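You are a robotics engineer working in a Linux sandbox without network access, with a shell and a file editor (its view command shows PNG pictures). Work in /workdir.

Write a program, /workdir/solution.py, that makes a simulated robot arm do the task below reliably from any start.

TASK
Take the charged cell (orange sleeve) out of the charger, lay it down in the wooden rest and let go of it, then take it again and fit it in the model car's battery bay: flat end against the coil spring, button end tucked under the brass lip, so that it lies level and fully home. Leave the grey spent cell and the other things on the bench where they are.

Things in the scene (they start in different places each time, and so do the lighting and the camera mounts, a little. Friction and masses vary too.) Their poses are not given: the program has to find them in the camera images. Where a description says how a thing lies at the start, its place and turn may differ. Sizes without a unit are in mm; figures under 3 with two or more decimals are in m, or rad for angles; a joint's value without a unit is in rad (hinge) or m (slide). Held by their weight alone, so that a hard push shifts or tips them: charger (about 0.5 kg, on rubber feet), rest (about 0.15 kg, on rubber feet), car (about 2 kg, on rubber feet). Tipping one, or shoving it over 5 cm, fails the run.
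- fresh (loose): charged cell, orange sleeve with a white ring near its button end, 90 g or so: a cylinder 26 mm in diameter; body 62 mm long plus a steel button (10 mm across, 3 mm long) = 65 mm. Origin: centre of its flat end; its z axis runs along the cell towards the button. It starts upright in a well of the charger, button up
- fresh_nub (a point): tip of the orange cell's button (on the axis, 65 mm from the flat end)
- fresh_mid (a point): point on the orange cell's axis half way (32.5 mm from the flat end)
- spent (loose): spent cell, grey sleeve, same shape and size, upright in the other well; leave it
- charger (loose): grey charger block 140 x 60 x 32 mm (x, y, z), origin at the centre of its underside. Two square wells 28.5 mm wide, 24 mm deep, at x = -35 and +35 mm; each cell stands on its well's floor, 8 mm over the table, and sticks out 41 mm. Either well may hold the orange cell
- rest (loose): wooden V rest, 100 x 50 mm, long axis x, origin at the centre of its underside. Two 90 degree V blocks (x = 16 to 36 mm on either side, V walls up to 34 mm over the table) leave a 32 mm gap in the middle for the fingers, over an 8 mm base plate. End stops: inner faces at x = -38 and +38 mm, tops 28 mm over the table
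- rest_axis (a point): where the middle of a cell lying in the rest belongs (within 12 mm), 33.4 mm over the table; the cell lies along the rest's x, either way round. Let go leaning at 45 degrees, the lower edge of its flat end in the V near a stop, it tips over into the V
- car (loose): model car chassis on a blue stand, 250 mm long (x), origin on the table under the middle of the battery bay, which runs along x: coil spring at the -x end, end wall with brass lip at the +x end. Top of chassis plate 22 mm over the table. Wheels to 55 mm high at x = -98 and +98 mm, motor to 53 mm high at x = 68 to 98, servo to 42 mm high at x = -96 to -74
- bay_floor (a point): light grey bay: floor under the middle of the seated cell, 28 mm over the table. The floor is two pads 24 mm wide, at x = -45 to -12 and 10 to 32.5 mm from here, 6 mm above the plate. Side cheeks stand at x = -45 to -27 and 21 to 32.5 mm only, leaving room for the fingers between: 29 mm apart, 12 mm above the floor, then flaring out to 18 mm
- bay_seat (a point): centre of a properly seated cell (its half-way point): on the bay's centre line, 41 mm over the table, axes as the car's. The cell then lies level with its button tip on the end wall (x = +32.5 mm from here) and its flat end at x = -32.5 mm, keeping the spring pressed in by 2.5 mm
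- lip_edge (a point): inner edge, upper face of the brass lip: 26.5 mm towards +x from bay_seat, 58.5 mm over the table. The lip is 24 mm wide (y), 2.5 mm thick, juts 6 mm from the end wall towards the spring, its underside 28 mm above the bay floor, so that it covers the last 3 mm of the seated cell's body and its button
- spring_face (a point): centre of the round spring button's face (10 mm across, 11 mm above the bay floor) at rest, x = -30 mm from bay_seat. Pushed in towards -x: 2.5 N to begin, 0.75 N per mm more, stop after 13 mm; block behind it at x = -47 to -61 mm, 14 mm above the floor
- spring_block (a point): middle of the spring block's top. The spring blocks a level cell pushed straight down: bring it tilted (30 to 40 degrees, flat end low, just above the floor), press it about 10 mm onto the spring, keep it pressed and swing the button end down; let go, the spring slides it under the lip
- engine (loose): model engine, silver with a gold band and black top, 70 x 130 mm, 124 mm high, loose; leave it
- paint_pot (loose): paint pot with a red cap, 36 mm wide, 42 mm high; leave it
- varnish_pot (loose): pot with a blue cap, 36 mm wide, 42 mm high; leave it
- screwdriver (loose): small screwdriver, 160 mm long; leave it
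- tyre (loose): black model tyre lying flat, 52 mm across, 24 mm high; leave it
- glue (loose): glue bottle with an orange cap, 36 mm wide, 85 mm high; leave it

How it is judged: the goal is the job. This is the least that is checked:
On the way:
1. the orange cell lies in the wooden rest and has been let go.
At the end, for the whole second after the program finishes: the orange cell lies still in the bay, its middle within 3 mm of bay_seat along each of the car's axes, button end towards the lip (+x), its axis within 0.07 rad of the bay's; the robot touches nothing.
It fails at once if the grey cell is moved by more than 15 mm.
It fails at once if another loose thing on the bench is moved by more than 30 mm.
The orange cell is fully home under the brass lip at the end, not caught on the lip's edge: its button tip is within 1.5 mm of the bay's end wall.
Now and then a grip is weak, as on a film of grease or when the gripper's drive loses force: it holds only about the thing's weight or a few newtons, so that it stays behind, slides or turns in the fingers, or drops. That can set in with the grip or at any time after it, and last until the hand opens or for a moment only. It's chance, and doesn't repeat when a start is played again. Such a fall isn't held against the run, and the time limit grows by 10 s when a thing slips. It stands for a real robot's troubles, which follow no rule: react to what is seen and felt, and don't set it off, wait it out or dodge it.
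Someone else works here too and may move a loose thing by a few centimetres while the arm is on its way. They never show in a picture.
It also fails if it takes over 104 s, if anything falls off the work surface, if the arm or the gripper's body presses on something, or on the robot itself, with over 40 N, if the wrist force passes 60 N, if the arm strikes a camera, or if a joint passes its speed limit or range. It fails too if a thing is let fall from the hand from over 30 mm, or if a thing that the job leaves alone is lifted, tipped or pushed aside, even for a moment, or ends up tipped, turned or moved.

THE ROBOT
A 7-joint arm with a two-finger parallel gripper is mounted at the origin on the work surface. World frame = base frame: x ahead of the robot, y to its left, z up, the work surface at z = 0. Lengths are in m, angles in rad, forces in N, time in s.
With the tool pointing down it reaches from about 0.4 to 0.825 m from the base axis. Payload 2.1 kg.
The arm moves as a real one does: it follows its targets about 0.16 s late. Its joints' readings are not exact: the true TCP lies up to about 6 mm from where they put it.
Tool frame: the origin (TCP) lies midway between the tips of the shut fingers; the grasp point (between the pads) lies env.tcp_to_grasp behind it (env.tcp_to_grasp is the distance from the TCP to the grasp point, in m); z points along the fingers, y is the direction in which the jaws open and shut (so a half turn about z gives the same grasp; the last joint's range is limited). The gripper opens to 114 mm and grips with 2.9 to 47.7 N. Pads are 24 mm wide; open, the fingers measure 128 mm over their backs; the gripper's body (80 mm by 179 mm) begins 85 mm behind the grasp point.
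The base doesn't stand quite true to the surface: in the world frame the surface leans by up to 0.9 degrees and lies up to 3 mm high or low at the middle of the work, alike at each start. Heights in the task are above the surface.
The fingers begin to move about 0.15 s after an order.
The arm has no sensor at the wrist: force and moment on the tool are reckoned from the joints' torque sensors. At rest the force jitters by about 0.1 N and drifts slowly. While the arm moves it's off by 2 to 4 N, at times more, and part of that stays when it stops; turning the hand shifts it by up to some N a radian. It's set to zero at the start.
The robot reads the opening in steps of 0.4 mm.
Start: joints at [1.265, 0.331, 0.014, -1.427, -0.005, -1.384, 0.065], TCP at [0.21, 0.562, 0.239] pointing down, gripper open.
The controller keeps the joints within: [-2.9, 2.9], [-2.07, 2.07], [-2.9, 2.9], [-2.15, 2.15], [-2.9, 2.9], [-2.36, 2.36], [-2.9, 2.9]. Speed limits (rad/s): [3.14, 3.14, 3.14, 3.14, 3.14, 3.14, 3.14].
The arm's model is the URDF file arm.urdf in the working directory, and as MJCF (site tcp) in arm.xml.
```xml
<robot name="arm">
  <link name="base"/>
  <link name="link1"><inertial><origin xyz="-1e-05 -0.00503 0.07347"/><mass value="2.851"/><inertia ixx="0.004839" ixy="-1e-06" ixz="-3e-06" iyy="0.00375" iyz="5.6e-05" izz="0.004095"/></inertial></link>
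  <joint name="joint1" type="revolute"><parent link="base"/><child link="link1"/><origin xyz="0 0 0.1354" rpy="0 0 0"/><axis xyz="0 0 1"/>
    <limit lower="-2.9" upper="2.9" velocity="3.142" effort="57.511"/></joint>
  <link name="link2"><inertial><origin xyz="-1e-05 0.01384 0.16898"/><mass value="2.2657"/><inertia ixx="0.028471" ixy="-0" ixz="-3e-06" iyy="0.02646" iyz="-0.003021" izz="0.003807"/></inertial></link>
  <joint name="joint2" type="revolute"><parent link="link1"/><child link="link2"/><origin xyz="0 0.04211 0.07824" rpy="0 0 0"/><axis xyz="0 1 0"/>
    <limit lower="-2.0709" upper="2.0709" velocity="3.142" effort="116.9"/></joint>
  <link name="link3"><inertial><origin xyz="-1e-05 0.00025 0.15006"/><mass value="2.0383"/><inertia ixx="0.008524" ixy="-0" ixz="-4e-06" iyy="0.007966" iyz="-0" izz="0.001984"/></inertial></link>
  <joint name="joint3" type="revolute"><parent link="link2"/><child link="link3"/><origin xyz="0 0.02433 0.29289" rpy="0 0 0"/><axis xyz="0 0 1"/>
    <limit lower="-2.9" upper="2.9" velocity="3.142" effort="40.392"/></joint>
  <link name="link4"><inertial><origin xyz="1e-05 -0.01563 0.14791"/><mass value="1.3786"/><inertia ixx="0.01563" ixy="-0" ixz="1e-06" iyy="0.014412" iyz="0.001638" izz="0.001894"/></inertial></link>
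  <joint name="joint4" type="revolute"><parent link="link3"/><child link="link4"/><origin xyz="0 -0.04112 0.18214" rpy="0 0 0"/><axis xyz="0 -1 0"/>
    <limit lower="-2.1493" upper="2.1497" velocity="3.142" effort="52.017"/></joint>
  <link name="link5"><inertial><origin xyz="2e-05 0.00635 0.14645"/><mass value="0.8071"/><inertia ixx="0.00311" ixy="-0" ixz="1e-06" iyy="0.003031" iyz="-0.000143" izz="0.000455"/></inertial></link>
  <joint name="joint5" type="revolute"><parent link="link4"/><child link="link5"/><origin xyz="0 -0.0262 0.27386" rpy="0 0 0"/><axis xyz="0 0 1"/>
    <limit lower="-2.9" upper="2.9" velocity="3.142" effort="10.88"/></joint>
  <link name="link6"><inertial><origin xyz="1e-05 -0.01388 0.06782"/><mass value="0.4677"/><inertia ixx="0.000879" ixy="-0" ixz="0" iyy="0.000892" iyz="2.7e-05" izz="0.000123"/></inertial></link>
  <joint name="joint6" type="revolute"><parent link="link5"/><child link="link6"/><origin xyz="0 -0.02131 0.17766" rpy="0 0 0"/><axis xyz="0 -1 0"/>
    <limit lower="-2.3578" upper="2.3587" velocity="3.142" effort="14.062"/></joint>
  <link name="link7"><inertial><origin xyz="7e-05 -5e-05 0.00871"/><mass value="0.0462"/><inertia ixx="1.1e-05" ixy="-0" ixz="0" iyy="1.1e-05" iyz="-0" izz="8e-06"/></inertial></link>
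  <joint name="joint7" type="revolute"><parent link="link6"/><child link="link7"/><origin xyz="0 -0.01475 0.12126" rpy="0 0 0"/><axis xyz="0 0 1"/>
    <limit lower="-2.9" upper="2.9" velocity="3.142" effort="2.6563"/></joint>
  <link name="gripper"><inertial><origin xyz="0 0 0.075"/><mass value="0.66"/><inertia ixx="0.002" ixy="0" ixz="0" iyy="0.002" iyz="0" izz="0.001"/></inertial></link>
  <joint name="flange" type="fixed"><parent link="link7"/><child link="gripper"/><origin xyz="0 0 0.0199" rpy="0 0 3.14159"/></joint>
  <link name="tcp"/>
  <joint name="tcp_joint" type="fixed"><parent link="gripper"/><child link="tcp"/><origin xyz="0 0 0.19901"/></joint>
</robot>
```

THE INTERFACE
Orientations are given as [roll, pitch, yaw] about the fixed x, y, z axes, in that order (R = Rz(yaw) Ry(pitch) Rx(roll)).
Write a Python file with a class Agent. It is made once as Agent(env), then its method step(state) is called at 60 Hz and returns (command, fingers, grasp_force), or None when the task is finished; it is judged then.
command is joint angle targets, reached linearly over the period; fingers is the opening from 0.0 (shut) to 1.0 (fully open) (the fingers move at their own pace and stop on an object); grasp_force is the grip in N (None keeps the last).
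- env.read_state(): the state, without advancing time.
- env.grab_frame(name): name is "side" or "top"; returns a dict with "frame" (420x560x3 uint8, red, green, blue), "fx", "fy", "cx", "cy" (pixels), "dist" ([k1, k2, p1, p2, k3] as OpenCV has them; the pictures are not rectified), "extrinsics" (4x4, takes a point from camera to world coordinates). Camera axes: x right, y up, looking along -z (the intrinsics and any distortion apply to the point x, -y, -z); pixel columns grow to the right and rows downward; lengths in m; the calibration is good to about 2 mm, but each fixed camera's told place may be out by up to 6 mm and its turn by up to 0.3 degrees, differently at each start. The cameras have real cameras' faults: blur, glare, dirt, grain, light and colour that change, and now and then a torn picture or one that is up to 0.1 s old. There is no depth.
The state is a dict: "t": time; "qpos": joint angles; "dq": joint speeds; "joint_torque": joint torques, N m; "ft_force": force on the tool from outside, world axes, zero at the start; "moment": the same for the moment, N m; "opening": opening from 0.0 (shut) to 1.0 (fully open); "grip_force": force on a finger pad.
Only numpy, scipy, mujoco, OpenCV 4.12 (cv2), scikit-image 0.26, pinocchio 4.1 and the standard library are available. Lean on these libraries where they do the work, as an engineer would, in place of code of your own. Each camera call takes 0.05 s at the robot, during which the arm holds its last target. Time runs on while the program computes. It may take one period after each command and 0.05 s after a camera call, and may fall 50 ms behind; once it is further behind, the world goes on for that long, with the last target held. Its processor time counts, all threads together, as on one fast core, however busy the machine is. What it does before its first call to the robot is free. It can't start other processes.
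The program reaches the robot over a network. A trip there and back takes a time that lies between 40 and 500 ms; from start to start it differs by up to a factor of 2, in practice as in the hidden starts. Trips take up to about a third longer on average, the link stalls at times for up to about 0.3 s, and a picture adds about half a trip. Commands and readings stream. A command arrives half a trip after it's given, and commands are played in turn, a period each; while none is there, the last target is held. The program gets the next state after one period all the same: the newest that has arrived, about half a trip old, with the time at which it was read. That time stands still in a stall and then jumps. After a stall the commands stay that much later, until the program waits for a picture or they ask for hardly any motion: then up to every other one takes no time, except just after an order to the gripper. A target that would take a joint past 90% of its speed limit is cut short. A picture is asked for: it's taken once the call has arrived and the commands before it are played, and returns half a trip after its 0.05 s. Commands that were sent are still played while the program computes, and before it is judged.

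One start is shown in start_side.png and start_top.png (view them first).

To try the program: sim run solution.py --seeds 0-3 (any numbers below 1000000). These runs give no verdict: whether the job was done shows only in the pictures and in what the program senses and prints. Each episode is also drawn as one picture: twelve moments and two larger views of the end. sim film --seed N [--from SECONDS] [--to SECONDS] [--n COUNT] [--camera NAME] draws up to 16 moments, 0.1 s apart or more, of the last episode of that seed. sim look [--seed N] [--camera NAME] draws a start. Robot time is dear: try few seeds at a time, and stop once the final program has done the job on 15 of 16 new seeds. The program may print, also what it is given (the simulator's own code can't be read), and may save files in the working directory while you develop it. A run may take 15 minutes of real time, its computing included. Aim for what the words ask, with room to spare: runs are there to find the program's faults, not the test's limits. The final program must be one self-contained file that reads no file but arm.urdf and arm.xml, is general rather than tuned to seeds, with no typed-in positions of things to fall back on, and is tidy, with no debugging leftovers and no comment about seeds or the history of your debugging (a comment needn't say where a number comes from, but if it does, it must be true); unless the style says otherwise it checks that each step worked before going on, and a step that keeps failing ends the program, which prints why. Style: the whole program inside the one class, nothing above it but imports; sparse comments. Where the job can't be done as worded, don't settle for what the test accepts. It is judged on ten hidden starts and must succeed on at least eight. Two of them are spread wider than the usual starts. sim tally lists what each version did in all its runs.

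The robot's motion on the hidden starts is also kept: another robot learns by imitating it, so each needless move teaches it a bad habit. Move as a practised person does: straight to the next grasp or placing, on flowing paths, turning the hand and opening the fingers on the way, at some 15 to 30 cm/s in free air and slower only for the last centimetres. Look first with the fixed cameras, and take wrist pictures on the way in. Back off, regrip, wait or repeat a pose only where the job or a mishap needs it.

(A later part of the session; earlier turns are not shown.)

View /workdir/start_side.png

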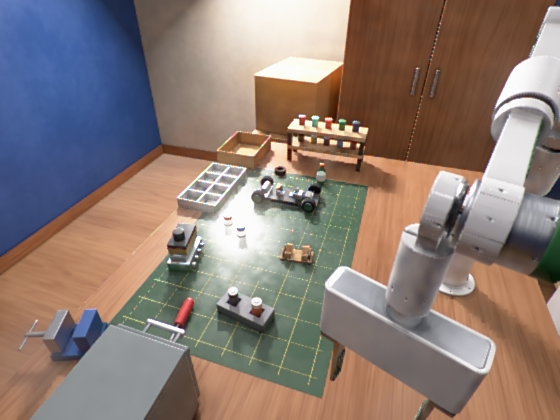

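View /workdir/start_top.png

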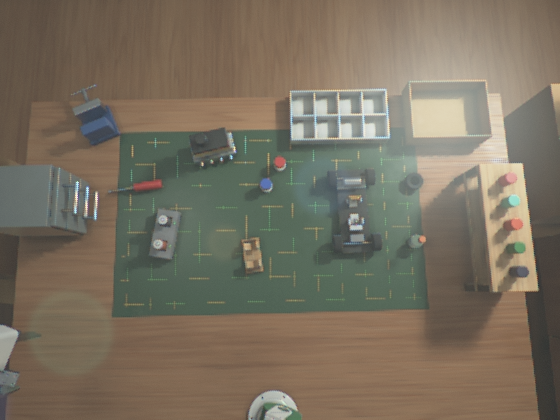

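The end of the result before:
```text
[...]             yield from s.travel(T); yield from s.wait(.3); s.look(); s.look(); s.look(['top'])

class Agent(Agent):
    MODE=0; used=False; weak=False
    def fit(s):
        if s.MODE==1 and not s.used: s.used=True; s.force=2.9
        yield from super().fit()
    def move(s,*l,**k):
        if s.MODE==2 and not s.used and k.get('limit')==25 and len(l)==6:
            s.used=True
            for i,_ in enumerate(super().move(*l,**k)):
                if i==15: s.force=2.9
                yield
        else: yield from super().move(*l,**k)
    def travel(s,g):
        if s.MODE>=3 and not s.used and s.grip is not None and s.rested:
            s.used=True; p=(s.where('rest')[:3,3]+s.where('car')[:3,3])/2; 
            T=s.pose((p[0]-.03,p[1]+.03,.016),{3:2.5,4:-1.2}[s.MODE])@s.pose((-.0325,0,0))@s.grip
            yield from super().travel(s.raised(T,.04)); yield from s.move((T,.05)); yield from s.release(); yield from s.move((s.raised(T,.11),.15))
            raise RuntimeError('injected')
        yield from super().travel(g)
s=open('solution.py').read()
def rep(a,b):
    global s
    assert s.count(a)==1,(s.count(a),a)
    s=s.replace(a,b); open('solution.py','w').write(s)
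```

```bash
cd /workdir && sed -n 672,720p solution.py; sed -n 900,1000p solution.py; cat finv.py tail.py rep.py; ls log | tr '\n' ' '
```

```text
    def evidence(self, base=None):
        """For each view, how much each pixel speaks for the orange sleeve and for the white end, from -1 to 1."""
        maps, rest, car = [], self.where("rest"), self.where("car")
        for name, view in self.views.items():
            first, hidden, wood = self.opening_views[name], view["fingers"].copy(), np.zeros_like(view["arm"])
            if self.reference["rest"] is not self.opening_views:
                self.blot(wood, view, rest, (-0.05, 0.05), (-0.025, 0.025), (0, 0.025))
            orange = self.orange * np.clip((262 - np.float32(view["frame"][..., 1])) / 150, 0.25, 1)  # highlights pale it
            drift = np.median((view["red"] - first["red"])[::4, ::4])
            behind = np.where((first["robot"] | wood) > 0, 0.4 * orange, first["red"] + drift)
            level = np.maximum(np.maximum(0.5 * behind + 0.35 * orange, behind + 0.05), 0.05)
            if base in ("rest", "car") and name == "side":
                T = rest if base == "rest" else car
                near = np.sign((self.camera(view) - T)[:3, 3] @ T[:3, 1]) * np.array([0.015, 0.022])
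                for xs in ((-0.036, -0.016), (0.016, 0.036)) if base == "rest" else ((-0.045, -0.027), (0.021, 0.033)):
                    self.blot(hidden, view, T, xs, near, (0.02, 0.033 if base == "rest" else 0.045))
            whiter = (np.float32(view["frame"][..., 2]) - first["frame"][..., 2] - 25) / 40
            both = np.dstack([(view["red"] - level) / (0.25 * self.orange), np.minimum(whiter, (level - view["red"]) / 0.1)])
            weight = (hidden == 0) * np.clip(2.2 - 2.5 * behind / orange, 0.3, 1)  # a reddish background says little
            maps.append((view, np.float32(np.clip(both, -1, 1) * weight[..., None])))
        return maps

    def support(self, maps, centres, axes):
        """Evidence for cells with these sleeve centres and axes: 1 for each view that shows one in full."""
        along, across = np.mgrid[-0.0215:0.037:0.0072, -0.8:0.8:5j].reshape(2, -1, 1)
        sleeve, total = along[:, 0] < 0.025, 0.0
        for view, picture in maps:
            sight = self.camera(view)[:3, 3] - centres
            sideways = np.cross(axes, sight / np.linalg.norm(sight, axis=1, keepdims=True))
            broadside = np.linalg.norm(sideways, axis=1) + 1e-6
            sideways /= broadside[:, None]
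            surface = across * sideways[:, None] + np.sqrt(1 - across ** 2) * np.cross(sideways, axes)[:, None]
            at = np.float32(self.project(view, centres[:, None] + along * axes[:, None] + 0.013 * surface))
            seen = cv2.remap(picture, at, None, cv2.INTER_LINEAR)
            total = total + broadside * (seen[:, sleeve, 0].mean(1) + 0.15 * seen[:, ~sleeve, 1].mean(1))
        return total

    def best_fit(self, maps, cell, slides, turns=((0, 0),), pivot=0.025, doubt=0.0):
        """The best pose got by turning the cell (yaw, pitch) about a point on its axis and sliding it.

        `doubt` is the evidence asked for each centimetre, or each 0.6 rad, of change."""
        turned = np.array([cell @ self.pose((pivot, 0, 0), *turn) @ self.pose((-pivot, 0, 0)) for turn in turns])
        poses = np.repeat(turned, len(slides), axis=0)
        poses[:, :3, 3] += np.tile(np.asarray(slides) @ cell[:3, :3].T, (len(turns), 1))
        scores = self.support(maps, poses[:, :3, 3] + 0.025 * poses[:, :3, 0], poses[:, :3, 0])
        scores -= doubt * np.add.outer(np.linalg.norm(turns, axis=1) / 0.6, np.linalg.norm(slides, axis=1) / 0.01).ravel()
        return scores.max(), poses[scores.argmax()]

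    @staticmethod
        lever = (pixels - mark)[:, ::-1] * [-1, 1]
        warp, weight = np.array([across[best] - reach, down[best] - reach, 0.0]), np.ones(len(rows))
        for _ in range(6):
            at = np.float32(pixels + warp[:2] + warp[2] * lever)
            seen = cv2.remap(view["edges"], at[None], None, cv2.INTER_CUBIC)[0]
            solver = np.linalg.solve((A.T * weight) @ A + ridge, A.T * weight)
            shades = solver @ seen
            error = seen - A @ shades
            misfit = np.square(error).sum(1)
            du, dv = slope[0] @ shades, slope[1] @ shades
            J = np.array([du, dv, du * lever[:, :1] + dv * lever[:, 1:]][:2 + turn])
            J -= A @ (solver @ J)
            weighted = (J * weight[:, None]).reshape(len(J), -1)
            H = weighted @ J.reshape(len(J), -1).T + 1e-3 * np.eye(len(J))
            warp[:len(J)] -= np.clip(np.linalg.solve(H, weighted @ error.ravel()), -0.5, 0.5)
            weight = 1 / (1 + misfit / (4 * np.median(misfit) + 1e-3))
        return {"score": float(scores[best]), "pixel": mark + warp[:2], "shift": warp[:2], "turn": warp[2],
                "spread": np.linalg.inv(H)[:2, :2] * np.median(misfit) * 20}

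    # ---- shapes: convex prisms, sizes in mm, painted in order of layer

    @staticmethod
    def prism(outline, span, colour, axis=2, layer=1):
        n = len(outline)
        points = np.roll(np.array([[*p, h] for h in span for p in outline]) / 1000, axis + 1, axis=1)
        middle, faces = points.mean(0), []
        for face in [np.arange(n), np.arange(n, 2 * n)] + [[i, (i + 1) % n, (i + 1) % n + n, i + n] for i in range(n)]:
            corners = points[face]
            normal = np.cross(corners[1] - corners[0], corners[2] - corners[1])
            normal *= np.sign(normal @ (corners[0] - middle)) / np.linalg.norm(normal)
            faces.append((corners, normal, middle, layer, colour))
        return faces

    def box(self, xs, ys, zs, colour, layer=1):
        return self.prism([(xs[0], ys[0]), (xs[1], ys[0]), (xs[1], ys[1]), (xs[0], ys[1])], zs, colour, 2, layer)

    def rod(self, centre, radius, span, colour, axis=2, layer=1):
        a = (np.arange(12) + 0.5) * np.pi / 6
        return self.prism(centre + 1.02 * radius * np.c_[np.cos(a), np.sin(a)], span, colour, axis, layer)

    def slab(self, half_x, half_y, radius, span, colour, layer):
        a = np.radians([0, 45, 90, 90, 135, 180, 180, 225, 270, 270, 315, 360])
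        corners = np.repeat([[1, 1], [-1, 1], [-1, -1], [1, -1]], 3, axis=0) * [half_x - radius, half_y - radius]
        return self.prism(corners + radius * np.c_[np.cos(a), np.sin(a)], span, colour, 2, layer)

    def shape(self, faces):
        """Faces of one colour that look the same way share a shade."""
        corners, normals, middles, layers, colours = zip(*faces)
        keys = [(colour, *np.round(normal * 0.9 + 1e-3).astype(int)) for colour, normal in zip(colours, normals)]
        shades = sorted(set(keys))
        return {"points": np.vstack(corners), "ends": np.cumsum([0, *map(len, corners)]), "normal": np.array(normals),
                "middle": np.array(middles), "layer": np.array(layers), "shade": [shades.index(k) + 1 for k in keys],
                "colours": np.float32([self.MAT] + [k[0] for k in shades]) @ self.OPPONENT.T}

    def build_shapes(self):
        box, rod, prism = self.box, self.rod, self.prism
        white, steel, grey, dark, black = (225, 225, 220), (170,) * 3, (120,) * 3, (72,) * 3, (52,) * 3
        bay, brass = (195,) * 3, (215, 170, 75)
        charger = box((-70, 70), (-30, 30), (2, 32), grey, 0)
        for x, sleeve in ((-35, (108, 75, 60)), (35, (112, 75, 60))):
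            charger += box((x - 14, x + 14), (-14, 14), (32, 32.1), dark) + rod((x, 0), 13, (32, 62), sleeve, 2, 2)
            charger += rod((x, 0), 13, (62, 70), white, 2, 3) + rod((x, 0), 5, (70, 73), bay, 2, 4)
        rest = box((-50, 50), (-25, 25), (2, 8), (205, 165, 115), 0)
        car = box((-125, 125), (-43, 43), (18, 22), dark, 0)
        for s in (-1, 1):
            rest += box((38 * s, 44 * s), (-20, 20), (8, 28), (140, 100, 75))
            car += rod((29, 98 * s), 2, (-46, 46), steel, 1, 2)
            for t in (-1, 1):
                rest += prism([(0, 15), (19 * t, 34), (23 * t, 30), (4 * t, 11)], (16 * s, 36 * s), (200, 160, 110), 0)
                car += rod((29, 98 * s), 26, (46 * t, 68 * t), black, 1, 2)
            for xs in ((-45, -27), (21, 32.5)):
                car += box(xs, (14.5 * s, 17.5 * s), (22, 40), bay, 2)
                car += prism([(14.5 * s, 40), (20.5 * s, 46), (22.5 * s, 44), (16.5 * s, 38)], xs, bay, 0, 2)
        car += box((-45, -12), (-12, 12), (22, 28), bay) + box((10, 32.5), (-12, 12), (22, 28), bay)
        car += box((-61, -47), (-17, 17), (22, 42), bay, 2) + rod((0, 39), 5, (-47, -30), steel, 0, 2)
        car += box((32.5, 37), (-17, 17), (22, 56), brass, 2) + box((26.5, 32.5), (-12, 12), (56, 58.5), brass, 3)
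        car += box((-96, -74), (-20, 20), (22, 42), (140,) * 3, 2)
        car += box((64, 90), (-43, 43), (22, 25), (150,) * 3) + rod((38, 83), 15, (-25, 25), steel, 1, 2)
        hand = self.slab(23, 89.5, 9, (-117, -199), white, 0) + self.slab(18.5, 85, 4.5, (-199, -199.1), grey, 1)
        faces = {"charger": charger, "rest": rest, "car": car, "hand": hand}
        return {name: self.shape(faces[name]) for name in faces}
from rep import *
ims=[]
for name in sys.argv[1:]:
    a,Fr,setv=replay(name); a.x=Fr[-1]['x']; V=[v for F in Fr[-3:] for v in F['views']]
    a.views={}
    for n in('top','side'):
        W=[v for v in V if v['name']==n]; a.views[n]=a.prepare(dict(W[0],frame=np.mean([w['frame'] for w in W],0).astype(np.uint8)))
    old=a.x[28:].copy(); a.find('car'); print(name,'car moved',((a.x[28:]-old)*1000).round(1)); C=a.where('car'); col=[]
    u,w=np.meshgrid(np.arange(-.07,.06,.0004),np.arange(.03,-.03,-.0004))
    for n,P in(('top',np.dstack([u,w,u*0+.05])),('side',np.dstack([u,u*0,w+.041]))):
        im=cv2.remap(a.views[n]['frame'],np.float32(a.project(a.views[n],a.apply(C,P))),None,cv2.INTER_CUBIC)[...,::-1].copy()
        for x in(-.0325,.0175): k=int((x+.07)/.0004); im[:25,k]=im[-25:,k]=(255,255,0)
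        col.append(im)
    cv2.putText(col[0],name,(2,14),0,.5,(0,255,255)); ims.append(np.vstack(col))
while len(ims)%4: ims.append(ims[0]*0)
cv2.imwrite('o.png',np.vstack([np.hstack(ims[i:i+4]) for i in range(0,len(ims),4)]))


import pickle, time, os
Base = Agent
class Agent(Base):
    def __init__(s, env):
        s.L=[]; s.Fr=[]; s.U=[]; s.tag='log/%d.pkl'%time.time_ns(); s.cpu=[]
        super().__init__(env)
    def look(s,*a,**k):
        r=super().look(*a,**k)
        s.Fr.append(dict(t=s.state['t'],x=s.x.copy(),P=s.P.copy(),qc=s.q.copy(),grip=s.grip,spot=s.spot,views=[{k:v[k] for k in v if k in('frame','fx','fy','cx','cy','dist','extrinsics','name','q','gap')} for v in s.views.values()]))
        return r
    def observe(s,view,name,reach):
        s.last=None; r=super().observe(view,name,reach); m=s.last
        s.U.append((len(s.Fr)-1,view['name'],name,r,m and {k:m[k] for k in('score','pixel','shift','spread','turn')})); return r
    def sameness(s,n):
        r=super().sameness(n); s.U.append((len(s.Fr)-1,'same',n,np.round(r,2).tolist(),None)); return r
    def match(s,*a,**k):
        s.last=super().match(*a,**k); return s.last
    def step(s,st):
        t=time.process_time()
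        try: r=super().step(st)
        except Exception:
            import traceback; print(traceback.format_exc()); r=None
        t=time.process_time()-t
        if t>.03: s.cpu.append((round(st['t'],1),round(t,2)))
        s.L.append((st,s.q.copy(),s.gap,s.x.copy()))
        k=(np.linalg.norm(st['ft_force'])>35)+2*(st['t']>100)
        if k>getattr(s,'hi',0): s.hi=k; pickle.dump(dict(L=s.L,Fr=s.Fr,U=s.U,cpu=s.cpu,x=s.x),open(s.tag,'wb'))
        if r is None: pickle.dump(dict(L=s.L,Fr=s.Fr,U=s.U,cpu=s.cpu,x=s.x),open(s.tag,'wb'))
        return r
from show import *
import time
def replay(name):
    D=pickle.load(open(f'log/r{name}.pkl','rb')); a=Agent(Env()); Fr=D['Fr']
    def setv(i): a.views={v['name']:a.prepare(dict(v)) for v in Fr[i]['views']}
    a.look=lambda:setv(0); a.survey(); return a,Fr,setv
if __name__=='__main__':
  np.set_printoptions(suppress=True,linewidth=200)
  for name in sys.argv[1:]:
    a,Fr,setv=replay(name); print('==',name,a.orange)
    for i in range(2,len(Fr)):
        a.x=Fr[min(i+1,len(Fr)-1)]['x']; a.grip=Fr[i]['grip']; setv(i); print(i,end=' '); t=time.process_time()
        if a.grip is not None: a.shifted_grip(.15)
        else:
            a.confirm(a.in_rest(0)); print(end='    '); a.confirm(a.in_rest(np.pi)); print(end='    '); a.seated(0)
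            if len(a.views)==2: print(end='    '); print('     ->',(a.scan(.12) or [0])[0],time.process_time()-t)
r1.pkl r100.pkl r107.pkl r10c.pkl r11.pkl r13c.pkl r2.pkl r20.pkl r20f.pkl r21.pkl r21f.pkl r22.pkl r23.pkl r23f.pkl r24.pkl r25f.pkl r26.pkl r26f.pkl r27.pkl r28.pkl r28f.pkl r29.pkl r3.pkl r5.pkl r5f.pkl r7.pkl r7c.pkl r8.pkl r9.pkl
```

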